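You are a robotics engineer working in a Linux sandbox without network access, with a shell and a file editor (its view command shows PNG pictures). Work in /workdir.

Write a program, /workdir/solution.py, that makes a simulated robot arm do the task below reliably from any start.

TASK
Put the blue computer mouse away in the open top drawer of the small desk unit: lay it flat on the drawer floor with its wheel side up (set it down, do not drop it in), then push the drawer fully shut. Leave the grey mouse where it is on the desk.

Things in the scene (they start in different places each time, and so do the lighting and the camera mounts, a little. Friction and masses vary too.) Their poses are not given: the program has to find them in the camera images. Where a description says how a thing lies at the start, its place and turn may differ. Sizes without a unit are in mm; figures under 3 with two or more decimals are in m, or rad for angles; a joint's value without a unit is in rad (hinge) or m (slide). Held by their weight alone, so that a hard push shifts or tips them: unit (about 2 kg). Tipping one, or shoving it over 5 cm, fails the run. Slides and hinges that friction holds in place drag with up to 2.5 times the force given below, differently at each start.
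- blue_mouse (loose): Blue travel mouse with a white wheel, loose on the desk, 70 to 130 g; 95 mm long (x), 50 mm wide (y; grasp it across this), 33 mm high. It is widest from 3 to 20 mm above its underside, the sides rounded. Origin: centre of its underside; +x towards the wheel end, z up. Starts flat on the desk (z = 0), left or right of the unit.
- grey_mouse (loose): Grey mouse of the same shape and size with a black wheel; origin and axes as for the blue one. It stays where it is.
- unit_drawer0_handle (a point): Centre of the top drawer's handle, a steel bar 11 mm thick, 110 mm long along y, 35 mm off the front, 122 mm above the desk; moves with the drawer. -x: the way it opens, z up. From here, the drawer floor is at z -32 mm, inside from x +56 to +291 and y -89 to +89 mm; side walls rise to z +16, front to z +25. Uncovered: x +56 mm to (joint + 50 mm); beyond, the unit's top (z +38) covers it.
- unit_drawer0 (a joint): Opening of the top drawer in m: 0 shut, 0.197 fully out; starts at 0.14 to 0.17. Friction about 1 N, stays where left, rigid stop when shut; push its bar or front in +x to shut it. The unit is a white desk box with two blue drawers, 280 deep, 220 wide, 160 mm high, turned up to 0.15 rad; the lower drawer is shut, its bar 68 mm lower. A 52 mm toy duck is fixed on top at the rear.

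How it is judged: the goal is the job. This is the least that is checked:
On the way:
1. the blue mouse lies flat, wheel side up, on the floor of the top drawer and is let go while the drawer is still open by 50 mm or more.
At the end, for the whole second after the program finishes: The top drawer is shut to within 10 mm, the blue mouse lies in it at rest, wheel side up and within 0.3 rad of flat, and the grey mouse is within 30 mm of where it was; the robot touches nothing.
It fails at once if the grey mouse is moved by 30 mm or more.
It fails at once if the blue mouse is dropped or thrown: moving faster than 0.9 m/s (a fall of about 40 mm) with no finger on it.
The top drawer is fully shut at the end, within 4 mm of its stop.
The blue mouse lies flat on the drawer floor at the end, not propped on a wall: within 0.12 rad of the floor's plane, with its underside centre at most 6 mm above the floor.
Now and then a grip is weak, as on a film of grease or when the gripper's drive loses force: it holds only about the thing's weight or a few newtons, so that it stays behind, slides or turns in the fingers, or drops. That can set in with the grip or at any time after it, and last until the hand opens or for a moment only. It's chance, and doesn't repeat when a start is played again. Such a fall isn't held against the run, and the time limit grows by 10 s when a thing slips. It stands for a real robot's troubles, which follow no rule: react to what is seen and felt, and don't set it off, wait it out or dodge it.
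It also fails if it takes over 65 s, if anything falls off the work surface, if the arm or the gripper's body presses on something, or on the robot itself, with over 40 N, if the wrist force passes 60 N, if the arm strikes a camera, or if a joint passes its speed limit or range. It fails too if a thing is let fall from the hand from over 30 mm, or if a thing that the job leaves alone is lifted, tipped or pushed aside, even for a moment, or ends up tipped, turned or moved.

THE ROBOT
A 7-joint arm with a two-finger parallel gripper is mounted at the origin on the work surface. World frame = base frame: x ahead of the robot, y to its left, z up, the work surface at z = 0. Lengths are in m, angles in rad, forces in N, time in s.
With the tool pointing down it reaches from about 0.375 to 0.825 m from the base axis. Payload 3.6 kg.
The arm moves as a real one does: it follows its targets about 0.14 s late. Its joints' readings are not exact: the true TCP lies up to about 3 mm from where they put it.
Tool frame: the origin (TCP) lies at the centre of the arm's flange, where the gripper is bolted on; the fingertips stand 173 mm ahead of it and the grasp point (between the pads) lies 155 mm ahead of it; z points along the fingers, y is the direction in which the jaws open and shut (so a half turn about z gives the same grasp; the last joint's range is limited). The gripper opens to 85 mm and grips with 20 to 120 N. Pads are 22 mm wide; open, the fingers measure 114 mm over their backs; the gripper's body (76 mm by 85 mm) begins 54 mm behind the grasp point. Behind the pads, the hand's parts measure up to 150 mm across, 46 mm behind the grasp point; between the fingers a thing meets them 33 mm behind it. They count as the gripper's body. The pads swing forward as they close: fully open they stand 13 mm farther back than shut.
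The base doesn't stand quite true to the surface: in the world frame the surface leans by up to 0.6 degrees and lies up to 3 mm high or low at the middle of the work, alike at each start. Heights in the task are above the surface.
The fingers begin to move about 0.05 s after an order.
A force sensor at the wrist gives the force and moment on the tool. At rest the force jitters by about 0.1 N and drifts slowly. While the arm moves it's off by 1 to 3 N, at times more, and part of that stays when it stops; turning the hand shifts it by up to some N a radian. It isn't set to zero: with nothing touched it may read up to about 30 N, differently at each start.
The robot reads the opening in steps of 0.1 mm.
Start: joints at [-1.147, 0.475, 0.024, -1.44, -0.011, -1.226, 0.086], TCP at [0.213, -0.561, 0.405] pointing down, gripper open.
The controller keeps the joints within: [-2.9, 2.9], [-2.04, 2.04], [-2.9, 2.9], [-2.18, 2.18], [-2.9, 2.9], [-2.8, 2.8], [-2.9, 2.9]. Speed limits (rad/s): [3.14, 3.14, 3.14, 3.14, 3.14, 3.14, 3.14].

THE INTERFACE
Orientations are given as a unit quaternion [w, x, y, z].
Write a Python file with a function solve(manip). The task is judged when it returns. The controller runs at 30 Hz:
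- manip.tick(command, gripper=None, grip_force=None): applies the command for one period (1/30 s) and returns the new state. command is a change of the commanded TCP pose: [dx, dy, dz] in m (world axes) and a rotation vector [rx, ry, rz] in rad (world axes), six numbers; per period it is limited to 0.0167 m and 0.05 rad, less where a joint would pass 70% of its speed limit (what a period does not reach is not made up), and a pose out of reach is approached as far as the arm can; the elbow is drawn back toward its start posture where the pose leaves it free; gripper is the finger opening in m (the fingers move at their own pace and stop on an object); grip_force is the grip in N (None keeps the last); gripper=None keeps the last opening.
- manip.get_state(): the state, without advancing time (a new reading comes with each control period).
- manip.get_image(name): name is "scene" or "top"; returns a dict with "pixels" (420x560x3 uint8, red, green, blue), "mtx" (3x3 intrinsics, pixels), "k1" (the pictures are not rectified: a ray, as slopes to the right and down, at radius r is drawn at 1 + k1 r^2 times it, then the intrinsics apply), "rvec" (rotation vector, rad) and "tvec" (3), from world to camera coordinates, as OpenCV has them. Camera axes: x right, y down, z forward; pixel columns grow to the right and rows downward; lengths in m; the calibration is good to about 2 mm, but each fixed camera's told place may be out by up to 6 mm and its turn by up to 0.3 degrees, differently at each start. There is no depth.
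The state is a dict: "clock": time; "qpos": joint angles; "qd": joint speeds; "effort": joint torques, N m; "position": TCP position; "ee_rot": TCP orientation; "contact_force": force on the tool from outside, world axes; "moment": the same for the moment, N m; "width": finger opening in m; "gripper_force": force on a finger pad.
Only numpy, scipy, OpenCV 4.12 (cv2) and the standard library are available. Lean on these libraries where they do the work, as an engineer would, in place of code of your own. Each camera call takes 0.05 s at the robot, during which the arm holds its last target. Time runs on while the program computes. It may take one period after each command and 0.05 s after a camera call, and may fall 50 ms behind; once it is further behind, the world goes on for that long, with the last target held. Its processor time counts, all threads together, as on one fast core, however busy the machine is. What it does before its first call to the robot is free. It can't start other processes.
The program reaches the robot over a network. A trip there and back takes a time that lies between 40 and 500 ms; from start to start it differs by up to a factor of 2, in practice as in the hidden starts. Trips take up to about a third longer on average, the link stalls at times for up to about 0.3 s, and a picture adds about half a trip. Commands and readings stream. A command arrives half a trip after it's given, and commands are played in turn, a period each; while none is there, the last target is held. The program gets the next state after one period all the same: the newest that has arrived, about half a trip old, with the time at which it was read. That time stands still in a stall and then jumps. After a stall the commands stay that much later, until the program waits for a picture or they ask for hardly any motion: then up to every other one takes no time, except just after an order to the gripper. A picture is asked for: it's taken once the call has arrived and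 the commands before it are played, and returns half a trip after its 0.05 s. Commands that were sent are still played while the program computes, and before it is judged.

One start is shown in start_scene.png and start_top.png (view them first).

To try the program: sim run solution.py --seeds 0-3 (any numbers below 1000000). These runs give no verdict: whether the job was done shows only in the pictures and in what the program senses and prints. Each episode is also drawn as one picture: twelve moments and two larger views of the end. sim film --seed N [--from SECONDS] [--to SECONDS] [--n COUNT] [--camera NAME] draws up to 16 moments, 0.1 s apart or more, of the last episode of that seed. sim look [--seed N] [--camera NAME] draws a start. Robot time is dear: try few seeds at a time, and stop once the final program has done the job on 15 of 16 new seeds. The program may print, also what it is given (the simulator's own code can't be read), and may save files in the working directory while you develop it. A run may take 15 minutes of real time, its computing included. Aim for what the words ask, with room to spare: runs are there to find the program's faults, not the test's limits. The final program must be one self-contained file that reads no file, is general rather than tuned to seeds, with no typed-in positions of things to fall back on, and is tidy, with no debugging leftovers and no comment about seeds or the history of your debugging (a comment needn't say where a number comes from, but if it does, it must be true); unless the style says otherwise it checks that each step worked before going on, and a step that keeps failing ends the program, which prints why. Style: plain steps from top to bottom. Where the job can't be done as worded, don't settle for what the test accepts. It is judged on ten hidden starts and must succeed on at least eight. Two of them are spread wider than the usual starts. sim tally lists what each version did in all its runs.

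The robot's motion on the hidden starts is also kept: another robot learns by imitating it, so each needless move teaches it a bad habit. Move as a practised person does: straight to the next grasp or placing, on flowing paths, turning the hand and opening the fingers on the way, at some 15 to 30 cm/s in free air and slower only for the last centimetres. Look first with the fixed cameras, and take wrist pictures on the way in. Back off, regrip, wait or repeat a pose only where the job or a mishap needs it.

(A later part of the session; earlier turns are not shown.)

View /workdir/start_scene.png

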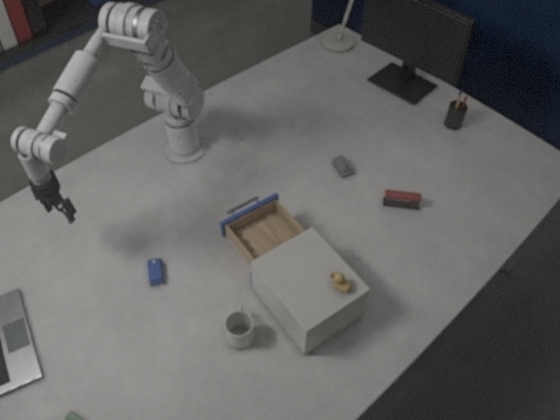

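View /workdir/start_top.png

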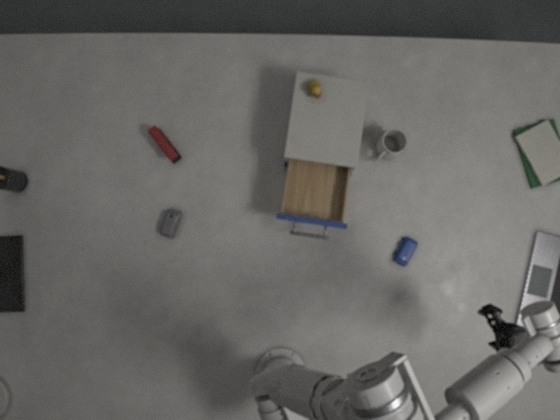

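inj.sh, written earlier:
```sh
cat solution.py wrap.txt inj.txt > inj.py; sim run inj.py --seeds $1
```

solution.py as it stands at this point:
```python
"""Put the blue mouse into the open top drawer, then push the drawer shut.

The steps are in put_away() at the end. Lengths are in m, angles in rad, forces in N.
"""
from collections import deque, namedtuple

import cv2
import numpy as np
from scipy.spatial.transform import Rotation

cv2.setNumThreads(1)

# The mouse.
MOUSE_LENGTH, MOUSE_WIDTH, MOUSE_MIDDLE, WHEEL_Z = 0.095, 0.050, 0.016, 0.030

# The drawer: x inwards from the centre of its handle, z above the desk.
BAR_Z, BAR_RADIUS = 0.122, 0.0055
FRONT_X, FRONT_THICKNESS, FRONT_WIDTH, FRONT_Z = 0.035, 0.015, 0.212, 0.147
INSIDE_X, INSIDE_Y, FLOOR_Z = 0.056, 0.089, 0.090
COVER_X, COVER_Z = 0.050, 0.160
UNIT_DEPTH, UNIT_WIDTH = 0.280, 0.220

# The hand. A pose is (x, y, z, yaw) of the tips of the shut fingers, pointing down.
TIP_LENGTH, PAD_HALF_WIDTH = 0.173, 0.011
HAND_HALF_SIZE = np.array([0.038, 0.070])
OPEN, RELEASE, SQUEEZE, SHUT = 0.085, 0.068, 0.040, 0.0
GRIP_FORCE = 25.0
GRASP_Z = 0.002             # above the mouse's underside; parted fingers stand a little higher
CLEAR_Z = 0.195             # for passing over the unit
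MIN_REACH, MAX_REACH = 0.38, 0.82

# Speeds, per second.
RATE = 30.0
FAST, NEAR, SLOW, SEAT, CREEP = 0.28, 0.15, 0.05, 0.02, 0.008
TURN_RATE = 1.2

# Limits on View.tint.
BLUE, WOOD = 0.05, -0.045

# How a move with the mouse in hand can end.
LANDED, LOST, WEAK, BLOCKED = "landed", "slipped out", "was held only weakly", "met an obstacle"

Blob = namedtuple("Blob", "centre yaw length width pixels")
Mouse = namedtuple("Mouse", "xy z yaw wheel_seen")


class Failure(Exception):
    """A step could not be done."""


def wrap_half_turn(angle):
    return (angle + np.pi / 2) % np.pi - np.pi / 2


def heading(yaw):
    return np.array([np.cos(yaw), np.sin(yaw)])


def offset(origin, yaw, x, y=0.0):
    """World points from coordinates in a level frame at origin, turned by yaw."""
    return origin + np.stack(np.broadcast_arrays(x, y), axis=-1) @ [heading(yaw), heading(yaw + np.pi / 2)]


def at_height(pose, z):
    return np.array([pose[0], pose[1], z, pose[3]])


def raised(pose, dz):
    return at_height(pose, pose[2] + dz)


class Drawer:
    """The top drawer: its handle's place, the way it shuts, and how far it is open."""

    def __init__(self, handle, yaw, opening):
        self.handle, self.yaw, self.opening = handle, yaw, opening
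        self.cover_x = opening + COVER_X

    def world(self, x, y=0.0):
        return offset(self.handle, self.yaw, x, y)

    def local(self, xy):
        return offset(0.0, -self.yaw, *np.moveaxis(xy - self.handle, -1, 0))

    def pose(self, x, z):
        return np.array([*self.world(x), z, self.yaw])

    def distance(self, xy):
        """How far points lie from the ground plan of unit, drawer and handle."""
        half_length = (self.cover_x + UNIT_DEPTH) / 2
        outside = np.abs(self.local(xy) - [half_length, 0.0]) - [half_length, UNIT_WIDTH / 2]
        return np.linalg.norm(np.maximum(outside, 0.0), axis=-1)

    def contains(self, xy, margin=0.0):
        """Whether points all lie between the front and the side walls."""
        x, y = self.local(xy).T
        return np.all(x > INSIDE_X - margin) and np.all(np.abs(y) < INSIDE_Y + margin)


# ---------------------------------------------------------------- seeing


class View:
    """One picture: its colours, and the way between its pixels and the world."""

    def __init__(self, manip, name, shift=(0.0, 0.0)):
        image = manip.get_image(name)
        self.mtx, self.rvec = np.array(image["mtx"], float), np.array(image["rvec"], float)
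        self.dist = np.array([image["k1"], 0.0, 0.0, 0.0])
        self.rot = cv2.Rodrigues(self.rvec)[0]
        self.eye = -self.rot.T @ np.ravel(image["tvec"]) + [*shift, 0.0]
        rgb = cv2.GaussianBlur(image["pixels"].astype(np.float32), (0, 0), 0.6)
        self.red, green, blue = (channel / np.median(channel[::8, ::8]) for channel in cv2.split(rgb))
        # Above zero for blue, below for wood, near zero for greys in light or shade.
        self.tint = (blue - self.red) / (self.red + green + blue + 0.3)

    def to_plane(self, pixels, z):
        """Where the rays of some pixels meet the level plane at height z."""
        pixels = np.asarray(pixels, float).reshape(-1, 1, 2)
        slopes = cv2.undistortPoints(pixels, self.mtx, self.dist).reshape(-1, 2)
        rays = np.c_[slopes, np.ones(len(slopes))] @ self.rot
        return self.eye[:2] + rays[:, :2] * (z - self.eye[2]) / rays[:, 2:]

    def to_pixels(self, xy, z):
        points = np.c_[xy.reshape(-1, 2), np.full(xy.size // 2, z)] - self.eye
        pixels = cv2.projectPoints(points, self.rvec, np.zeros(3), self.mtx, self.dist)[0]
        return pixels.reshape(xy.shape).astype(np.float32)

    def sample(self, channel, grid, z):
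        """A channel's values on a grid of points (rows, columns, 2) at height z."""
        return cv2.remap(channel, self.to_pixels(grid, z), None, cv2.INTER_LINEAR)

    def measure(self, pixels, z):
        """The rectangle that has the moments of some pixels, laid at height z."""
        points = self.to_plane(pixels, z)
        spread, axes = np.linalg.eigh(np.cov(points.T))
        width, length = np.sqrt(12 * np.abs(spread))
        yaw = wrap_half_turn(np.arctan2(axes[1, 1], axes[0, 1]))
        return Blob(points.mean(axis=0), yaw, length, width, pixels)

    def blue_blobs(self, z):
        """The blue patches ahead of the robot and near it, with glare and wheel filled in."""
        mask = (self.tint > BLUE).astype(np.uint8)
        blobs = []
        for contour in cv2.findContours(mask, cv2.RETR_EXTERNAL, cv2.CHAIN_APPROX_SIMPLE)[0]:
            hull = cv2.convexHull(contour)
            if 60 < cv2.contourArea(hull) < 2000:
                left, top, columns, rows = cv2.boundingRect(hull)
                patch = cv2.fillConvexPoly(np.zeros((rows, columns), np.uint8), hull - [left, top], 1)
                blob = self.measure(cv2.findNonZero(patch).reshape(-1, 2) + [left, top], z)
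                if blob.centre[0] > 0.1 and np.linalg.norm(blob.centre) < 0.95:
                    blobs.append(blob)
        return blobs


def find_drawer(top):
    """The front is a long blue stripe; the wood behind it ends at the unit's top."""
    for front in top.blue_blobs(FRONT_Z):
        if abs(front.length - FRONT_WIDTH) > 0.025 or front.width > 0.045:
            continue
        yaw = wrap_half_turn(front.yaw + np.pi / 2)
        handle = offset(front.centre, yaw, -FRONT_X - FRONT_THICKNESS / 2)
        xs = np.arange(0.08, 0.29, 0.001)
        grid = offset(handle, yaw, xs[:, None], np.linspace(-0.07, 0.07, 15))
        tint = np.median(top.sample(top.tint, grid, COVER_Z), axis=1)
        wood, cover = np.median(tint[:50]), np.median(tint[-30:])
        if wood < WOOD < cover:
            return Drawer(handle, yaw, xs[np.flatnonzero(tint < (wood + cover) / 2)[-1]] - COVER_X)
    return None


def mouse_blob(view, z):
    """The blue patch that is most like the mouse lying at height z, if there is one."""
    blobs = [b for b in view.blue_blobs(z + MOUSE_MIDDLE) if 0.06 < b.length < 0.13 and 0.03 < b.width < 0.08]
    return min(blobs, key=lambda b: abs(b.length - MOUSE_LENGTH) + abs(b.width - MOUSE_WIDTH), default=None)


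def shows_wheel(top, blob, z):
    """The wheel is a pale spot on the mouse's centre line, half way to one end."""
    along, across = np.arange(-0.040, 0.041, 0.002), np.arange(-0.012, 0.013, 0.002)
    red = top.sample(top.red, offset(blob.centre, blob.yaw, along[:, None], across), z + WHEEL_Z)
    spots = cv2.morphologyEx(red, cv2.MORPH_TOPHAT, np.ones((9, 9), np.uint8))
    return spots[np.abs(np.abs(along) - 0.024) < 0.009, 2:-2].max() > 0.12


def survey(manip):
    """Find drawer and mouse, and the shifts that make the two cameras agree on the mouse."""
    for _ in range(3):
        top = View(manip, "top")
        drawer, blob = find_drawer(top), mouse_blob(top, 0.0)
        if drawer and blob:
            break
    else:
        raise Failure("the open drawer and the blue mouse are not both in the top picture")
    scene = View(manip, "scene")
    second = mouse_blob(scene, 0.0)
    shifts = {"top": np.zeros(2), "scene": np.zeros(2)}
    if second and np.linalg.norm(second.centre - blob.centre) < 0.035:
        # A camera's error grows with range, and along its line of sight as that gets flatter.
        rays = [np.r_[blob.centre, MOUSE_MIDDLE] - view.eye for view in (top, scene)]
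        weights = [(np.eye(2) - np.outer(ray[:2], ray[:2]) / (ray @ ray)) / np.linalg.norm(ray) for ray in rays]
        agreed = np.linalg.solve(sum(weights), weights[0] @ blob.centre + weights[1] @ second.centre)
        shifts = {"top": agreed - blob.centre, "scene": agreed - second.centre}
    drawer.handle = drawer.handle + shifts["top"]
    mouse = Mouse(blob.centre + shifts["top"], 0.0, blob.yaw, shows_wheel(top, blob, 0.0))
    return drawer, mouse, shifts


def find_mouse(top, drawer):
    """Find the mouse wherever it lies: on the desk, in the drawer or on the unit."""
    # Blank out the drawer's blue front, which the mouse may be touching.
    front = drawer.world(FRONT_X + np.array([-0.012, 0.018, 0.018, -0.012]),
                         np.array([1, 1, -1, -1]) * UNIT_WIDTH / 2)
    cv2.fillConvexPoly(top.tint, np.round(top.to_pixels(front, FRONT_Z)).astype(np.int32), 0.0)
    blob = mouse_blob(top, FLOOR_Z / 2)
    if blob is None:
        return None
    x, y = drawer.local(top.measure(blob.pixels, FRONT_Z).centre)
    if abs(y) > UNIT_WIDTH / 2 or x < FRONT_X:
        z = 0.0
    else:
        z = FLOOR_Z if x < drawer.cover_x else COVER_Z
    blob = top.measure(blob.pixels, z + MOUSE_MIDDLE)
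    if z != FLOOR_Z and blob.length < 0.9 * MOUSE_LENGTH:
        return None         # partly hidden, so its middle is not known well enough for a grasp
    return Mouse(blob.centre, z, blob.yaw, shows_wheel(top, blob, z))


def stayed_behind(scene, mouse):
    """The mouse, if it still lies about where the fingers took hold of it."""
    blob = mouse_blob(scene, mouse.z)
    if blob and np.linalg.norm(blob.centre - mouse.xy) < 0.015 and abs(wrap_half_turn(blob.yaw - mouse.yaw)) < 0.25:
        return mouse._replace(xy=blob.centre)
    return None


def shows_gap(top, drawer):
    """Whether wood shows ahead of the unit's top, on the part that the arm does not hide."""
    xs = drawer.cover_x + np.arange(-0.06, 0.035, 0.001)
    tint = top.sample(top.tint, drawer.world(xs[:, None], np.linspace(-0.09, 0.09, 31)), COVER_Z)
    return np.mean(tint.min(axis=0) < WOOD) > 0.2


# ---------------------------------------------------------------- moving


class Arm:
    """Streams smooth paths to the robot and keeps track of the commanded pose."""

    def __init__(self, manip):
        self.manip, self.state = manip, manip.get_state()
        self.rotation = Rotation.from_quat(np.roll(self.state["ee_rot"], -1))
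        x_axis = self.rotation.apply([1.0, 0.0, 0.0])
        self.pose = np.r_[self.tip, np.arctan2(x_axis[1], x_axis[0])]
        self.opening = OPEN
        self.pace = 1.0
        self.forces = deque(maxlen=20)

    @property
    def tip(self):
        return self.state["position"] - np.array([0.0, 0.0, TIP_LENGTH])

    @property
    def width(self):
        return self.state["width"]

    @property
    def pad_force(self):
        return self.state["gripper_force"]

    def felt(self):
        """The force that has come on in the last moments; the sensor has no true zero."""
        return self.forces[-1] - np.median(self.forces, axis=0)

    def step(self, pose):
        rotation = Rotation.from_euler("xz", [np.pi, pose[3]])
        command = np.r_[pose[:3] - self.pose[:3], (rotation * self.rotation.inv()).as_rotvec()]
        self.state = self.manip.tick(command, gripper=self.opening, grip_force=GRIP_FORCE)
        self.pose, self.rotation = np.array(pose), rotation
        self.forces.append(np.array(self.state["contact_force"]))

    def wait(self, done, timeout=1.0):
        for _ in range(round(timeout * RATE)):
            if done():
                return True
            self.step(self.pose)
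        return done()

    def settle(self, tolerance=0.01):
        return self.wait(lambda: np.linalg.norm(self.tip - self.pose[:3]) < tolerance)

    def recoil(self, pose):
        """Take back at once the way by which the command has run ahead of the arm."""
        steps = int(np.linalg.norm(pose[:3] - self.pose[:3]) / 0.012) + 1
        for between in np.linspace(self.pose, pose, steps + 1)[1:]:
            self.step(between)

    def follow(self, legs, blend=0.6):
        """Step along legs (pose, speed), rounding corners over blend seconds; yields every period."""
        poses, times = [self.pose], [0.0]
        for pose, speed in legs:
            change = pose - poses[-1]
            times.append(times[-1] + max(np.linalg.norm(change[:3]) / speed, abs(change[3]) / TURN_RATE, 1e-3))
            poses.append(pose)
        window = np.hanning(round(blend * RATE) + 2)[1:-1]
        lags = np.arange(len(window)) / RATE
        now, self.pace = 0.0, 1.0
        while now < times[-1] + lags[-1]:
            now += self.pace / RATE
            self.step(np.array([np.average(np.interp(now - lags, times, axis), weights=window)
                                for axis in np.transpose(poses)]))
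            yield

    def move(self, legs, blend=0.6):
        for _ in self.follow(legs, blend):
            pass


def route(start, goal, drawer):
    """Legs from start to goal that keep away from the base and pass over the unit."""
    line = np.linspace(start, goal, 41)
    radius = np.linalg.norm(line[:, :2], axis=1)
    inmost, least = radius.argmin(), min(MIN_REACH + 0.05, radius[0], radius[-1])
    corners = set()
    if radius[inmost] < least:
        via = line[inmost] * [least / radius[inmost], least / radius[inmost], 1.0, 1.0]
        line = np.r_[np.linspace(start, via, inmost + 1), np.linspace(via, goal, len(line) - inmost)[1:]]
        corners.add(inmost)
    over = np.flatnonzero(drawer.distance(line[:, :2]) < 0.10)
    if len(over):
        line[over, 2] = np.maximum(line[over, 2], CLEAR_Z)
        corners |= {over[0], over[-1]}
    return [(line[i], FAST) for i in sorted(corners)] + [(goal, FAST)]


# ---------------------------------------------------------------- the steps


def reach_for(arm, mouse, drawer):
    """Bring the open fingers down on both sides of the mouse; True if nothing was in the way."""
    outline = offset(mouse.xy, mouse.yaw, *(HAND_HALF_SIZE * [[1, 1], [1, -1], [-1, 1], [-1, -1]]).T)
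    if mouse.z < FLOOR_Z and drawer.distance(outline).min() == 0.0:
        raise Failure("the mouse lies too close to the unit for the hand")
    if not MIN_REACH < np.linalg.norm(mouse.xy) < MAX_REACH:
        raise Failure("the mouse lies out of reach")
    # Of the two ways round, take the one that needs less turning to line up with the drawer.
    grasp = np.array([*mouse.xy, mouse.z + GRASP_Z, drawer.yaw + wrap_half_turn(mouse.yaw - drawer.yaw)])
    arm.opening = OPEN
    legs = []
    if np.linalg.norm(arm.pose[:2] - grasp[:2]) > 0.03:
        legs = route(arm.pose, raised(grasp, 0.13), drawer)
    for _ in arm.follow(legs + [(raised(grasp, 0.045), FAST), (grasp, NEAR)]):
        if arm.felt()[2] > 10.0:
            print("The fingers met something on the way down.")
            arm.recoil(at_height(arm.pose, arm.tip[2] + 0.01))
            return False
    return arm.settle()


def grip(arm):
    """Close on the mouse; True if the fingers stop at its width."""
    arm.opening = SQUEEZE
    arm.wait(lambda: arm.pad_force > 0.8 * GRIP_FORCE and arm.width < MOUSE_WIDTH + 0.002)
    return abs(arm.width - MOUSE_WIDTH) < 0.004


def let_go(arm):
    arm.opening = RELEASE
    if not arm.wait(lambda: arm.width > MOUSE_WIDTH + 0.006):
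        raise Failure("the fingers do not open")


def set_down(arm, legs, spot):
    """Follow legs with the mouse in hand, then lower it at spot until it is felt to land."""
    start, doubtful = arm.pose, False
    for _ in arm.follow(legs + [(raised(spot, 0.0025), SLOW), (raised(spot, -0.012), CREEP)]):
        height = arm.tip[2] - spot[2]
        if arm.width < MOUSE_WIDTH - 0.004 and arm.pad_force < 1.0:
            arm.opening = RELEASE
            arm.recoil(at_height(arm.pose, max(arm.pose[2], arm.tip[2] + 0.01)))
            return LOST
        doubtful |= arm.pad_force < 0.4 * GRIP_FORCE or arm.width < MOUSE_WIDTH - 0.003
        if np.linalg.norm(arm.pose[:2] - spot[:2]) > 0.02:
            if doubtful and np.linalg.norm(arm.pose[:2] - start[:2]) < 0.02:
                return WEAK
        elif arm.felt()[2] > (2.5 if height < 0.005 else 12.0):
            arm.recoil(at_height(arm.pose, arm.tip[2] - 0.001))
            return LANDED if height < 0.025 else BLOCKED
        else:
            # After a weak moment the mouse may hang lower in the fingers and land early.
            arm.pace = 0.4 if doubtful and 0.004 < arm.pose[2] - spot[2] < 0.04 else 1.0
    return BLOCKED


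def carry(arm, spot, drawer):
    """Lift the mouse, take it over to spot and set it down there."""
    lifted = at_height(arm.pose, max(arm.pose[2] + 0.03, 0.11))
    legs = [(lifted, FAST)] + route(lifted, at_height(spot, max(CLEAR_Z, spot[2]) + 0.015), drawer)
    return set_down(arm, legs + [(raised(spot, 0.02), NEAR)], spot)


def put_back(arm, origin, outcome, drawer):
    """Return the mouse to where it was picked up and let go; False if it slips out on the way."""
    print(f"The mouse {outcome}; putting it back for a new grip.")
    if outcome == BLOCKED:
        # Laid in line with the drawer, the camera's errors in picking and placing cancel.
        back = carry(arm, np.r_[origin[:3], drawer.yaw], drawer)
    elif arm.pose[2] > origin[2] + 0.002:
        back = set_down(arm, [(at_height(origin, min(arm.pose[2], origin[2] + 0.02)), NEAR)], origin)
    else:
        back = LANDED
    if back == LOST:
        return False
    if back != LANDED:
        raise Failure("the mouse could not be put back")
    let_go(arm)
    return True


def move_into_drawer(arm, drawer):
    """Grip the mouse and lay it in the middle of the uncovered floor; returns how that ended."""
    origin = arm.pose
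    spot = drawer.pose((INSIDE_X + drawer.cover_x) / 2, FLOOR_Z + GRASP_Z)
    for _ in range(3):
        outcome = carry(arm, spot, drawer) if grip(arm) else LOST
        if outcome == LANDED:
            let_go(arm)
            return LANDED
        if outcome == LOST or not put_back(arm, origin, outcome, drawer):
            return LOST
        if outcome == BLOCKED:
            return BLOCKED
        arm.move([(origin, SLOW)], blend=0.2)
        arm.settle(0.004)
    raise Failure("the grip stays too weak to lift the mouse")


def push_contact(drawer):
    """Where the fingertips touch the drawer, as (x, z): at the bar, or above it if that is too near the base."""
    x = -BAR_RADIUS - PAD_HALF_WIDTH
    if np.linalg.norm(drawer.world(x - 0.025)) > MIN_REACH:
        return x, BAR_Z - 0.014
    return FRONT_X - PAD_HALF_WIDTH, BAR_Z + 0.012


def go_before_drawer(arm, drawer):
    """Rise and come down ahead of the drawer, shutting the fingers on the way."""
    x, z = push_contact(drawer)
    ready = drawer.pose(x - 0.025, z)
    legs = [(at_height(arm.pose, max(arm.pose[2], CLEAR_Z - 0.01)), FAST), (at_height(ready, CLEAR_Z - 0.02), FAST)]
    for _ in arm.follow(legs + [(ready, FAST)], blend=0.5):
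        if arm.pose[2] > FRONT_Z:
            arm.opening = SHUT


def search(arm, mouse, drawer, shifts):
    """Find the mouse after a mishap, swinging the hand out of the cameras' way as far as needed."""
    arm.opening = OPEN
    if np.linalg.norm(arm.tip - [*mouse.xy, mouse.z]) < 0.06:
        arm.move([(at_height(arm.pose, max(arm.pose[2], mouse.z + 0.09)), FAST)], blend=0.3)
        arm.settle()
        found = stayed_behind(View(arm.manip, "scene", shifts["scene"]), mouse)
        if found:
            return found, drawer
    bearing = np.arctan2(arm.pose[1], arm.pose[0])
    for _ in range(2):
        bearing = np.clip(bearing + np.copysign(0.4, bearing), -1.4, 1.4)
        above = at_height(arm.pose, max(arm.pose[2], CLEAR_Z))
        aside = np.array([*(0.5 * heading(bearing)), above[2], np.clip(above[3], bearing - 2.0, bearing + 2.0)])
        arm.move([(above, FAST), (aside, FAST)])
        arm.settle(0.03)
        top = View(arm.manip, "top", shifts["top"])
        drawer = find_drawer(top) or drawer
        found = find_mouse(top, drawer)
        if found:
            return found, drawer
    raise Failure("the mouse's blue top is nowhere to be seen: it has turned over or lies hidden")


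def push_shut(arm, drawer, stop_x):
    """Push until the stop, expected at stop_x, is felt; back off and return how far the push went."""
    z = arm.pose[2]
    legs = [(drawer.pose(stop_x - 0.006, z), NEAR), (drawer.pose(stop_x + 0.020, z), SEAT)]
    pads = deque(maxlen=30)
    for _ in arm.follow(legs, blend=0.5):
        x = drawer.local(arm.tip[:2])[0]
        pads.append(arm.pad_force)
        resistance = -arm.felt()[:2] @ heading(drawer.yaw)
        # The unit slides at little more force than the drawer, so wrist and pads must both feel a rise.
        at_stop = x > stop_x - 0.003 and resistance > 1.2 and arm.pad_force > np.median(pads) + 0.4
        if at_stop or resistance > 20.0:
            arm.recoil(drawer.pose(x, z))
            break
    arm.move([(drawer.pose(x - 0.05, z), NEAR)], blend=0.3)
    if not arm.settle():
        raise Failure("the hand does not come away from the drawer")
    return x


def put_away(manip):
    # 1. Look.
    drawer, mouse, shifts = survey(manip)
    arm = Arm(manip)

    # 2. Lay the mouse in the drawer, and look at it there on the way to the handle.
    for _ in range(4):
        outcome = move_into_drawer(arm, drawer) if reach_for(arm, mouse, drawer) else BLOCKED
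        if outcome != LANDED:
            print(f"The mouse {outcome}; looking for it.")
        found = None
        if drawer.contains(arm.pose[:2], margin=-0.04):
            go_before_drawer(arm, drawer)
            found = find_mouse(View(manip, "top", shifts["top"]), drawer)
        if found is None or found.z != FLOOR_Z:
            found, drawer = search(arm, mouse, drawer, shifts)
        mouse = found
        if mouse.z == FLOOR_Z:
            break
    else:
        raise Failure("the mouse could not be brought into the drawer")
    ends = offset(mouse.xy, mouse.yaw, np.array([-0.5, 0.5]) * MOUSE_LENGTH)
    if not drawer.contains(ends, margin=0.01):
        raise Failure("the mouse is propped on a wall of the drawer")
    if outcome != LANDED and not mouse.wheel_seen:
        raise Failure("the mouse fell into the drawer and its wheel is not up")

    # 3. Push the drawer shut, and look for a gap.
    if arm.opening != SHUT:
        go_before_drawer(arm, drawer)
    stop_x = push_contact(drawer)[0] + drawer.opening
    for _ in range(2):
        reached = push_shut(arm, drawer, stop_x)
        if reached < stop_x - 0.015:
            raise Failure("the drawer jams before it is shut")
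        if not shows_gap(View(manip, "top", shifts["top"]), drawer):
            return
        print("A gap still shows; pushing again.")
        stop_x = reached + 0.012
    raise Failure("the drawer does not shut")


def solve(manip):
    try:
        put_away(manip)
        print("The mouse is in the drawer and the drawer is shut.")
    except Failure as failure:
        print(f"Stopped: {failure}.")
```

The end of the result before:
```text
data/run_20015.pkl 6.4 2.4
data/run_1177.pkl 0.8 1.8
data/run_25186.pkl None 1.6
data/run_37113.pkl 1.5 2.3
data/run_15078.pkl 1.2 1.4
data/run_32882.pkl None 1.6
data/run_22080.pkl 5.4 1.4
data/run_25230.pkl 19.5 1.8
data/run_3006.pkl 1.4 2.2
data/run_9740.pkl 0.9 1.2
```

```bash
cd /workdir; python3 - <<'E'
s=open('solution.py').read()
a=s.index('def set_down');b=s.index('def carry')
s=s[:a]+'''def set_down(arm, legs, spot, doubtful=False):
    """Follow legs with the mouse in hand, then creep down at spot until it is felt to land."""
    start = arm.pose
    path = arm.follow(legs + [(raised(spot, 0.002), SLOW)])
    for _ in range(round(12 * RATE)):
        over_spot = np.linalg.norm(arm.pose[:2] - spot[:2]) < 0.02
        # After a weak moment the mouse may hang lower in the fingers and land early.
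        creep_from = 0.020 if doubtful else 0.003
        if not over_spot or arm.pose[2] > spot[2] + creep_from:
            next(path)
        elif arm.pose[2] > spot[2] - 0.012:
            # The arm is stiff, so the command is never let far ahead of it.
            arm.step(raised(arm.pose, -CREEP / RATE if arm.tip[2] - arm.pose[2] < 0.004 else 0.0))
        else:
            break

        if arm.width < MOUSE_WIDTH - 0.004 and arm.pad_force < 1.0:
            arm.opening = OPEN
            arm.recoil(at_height(arm.pose, max(arm.pose[2], arm.tip[2] + 0.01)))
            return LOST
        doubtful |= arm.pad_force < 0.4 * GRIP_FORCE or arm.width < MOUSE_WIDTH - 0.003
        if doubtful and not over_spot and np.linalg.norm(arm.pose[:2] - start[:2]) < 0.02:
            return WEAK

        height, support = arm.tip[2] - spot[2], arm.felt()[2]
        if over_spot and height > 0.035 and support > 4.0:
            arm.recoil(at_height(arm.pose, arm.tip[2] + 0.01))
            return BLOCKED
        # A light touch above the creep is one end of a tilted mouse, which levels as it goes on down.
        if over_spot and support > (2.5 if height < creep_from + 0.003 else 12.0):
            arm.recoil(at_height(arm.pose, arm.tip[2] - 0.001))
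            return LANDED
    return BLOCKED


'''+s[b:]
s=s.replace("back = set_down(arm, [(at_height(origin, min(arm.pose[2], origin[2] + 0.02)), NEAR)], origin)","back = set_down(arm, [(raised(origin, 0.03), NEAR)], origin, doubtful=True)")
s=s.replace("        self.pace = 1.0\n","")
s=s.replace('''        now, self.pace = 0.0, 1.0
        while now < times[-1] + lags[-1]:
            now += self.pace / RATE
''','''        for now in np.arange(1, np.ceil(times[-1] * RATE) + len(window)) / RATE:
''')
s=s.replace("drawer.contains(ends, margin=0.01)","drawer.contains(ends, margin=0.004)")
s=s.replace("stop_x - 0.006, z), NEAR), (drawer.pose(stop_x + 0.020","stop_x - 0.004, z), NEAR), (drawer.pose(stop_x + 0.025")
s=s.replace("at_stop = x > stop_x - 0.003 and resistance > 1.2 and arm.pad_force > np.median(pads) + 0.4","at_stop = x > stop_x - 0.002 and resistance > 1.2 and min(list(pads)[-2:]) > np.median(pads) + 0.35")
s=s.replace('''    if not drawer.contains(ends''','''    if not drawer.contains(ends''')
open('solution.py','w').write(s)

s=open('inj.txt').read()
s=s.replace("25186:['openweak','air','front']","25186:['openweak','air','front']").replace("'air':z>.17","'air':z>.09").replace("'overdrawer':S['top']>.19 and z<.195","'overdrawer':S['top']>.204 and z<.19")
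s=s.replace("if fake: st","if fake and st['width']>.047: st").replace("mode=='late' and z>.02","mode=='late' and z>.006").replace("S['top']<.02:","S['top']<.012:")
s=s.replace("x-.009","x-.013")
open('inj.txt','w').write(s)
E
sh inj.sh 2-3;sh inj.sh 5-7; sh inj.sh 9
```

```text
seed 2: ran (19.47 s)
  peaks (forces smoothed over 0.04 s; joint_speed as a share of its limit): {'wrist_N': 11.04, 'joint_speed': 0.3}
  printed:
    ['spoofweak', 'behind', 'short']
    The mouse was held only weakly; putting it back for a new grip.
    injected spoofweak 6.0
    The mouse was held only weakly; putting it back for a new grip.
    injected behind 7.3
    The mouse slipped out; looking for it.
    The mouse is in the drawer and the drawer is shut.
    log 3006
seed 3: ran (26.37 s)
  peaks (forces smoothed over 0.04 s; joint_speed as a share of its limit): {'wrist_N': 16.83, 'joint_speed': 0.24}
  printed:
    ['openweak', 'air', 'front']
    The mouse was held only weakly; putting it back for a new grip.
    injected openweak 9.7
    injected air 12.1
    The mouse slipped out; looking for it.
    stop 0.0045
    The mouse is in the drawer and the drawer is shut.
    log 25186
seed 2 drawn, picture: /workdir/pics/film_38_2.png
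seed 3 drawn, picture: /workdir/pics/film_38_3.png
2 run
seed 5: ran (35.92 s, 0.13 s of it while the program computed)
  peaks (forces smoothed over 0.04 s; joint_speed as a share of its limit): {'wrist_N': 12.68, 'joint_speed': 0.44}
  printed:
    ['rim+']
    The mouse was held only weakly; putting it back for a new grip.
    injected rim+ 9.6
    The mouse met an obstacle; putting it back for a new grip.
    The mouse met an obstacle; looking for it.
    stop 0.0077
    The mouse is in the drawer and the drawer is shut.
    log 22080
seed 6: ran (20.76 s)
  peaks (forces smoothed over 0.04 s; joint_speed as a share of its limit): {'wrist_N': 22.95, 'joint_speed': 0.23}
  printed:
    ['late']
    The mouse was held only weakly; putting it back for a new grip.
    injected late 8.0
    stop 0.0051
    The mouse is in the drawer and the drawer is shut.
    log 1177
seed 7: ran (27.31 s, 0.33 s of it while the program computed)
  peaks (forces smoothed over 0.04 s; joint_speed as a share of its limit): {'wrist_N': 10.25, 'joint_speed': 0.48}
  printed:
    ['rim-']
    The mouse met an obstacle; putting it back for a new grip.
    injected rim- 10.9
    The mouse met an obstacle; looking for it.
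    stop 0.008
    The mouse is in the drawer and the drawer is shut.
    log 20015
seed 5 drawn, picture: /workdir/pics/film_41_5.png
seed 6 drawn, picture: /workdir/pics/film_41_6.png
seed 7 drawn, picture: /workdir/pics/film_41_7.png
3 run
seed 9: ran (12.19 s)
  peaks (forces smoothed over 0.04 s; joint_speed as a share of its limit): {'wrist_N': 6.17, 'joint_speed': 0.24}
  printed:
    ['overdrawer']
    injected overdrawer 6.1
    The mouse slipped out; looking for it.
    stop -0.0002
    The mouse is in the drawer and the drawer is shut.
    log 32882
seed 9 drawn, picture: /workdir/pics/film_42_9.png
1 run
```

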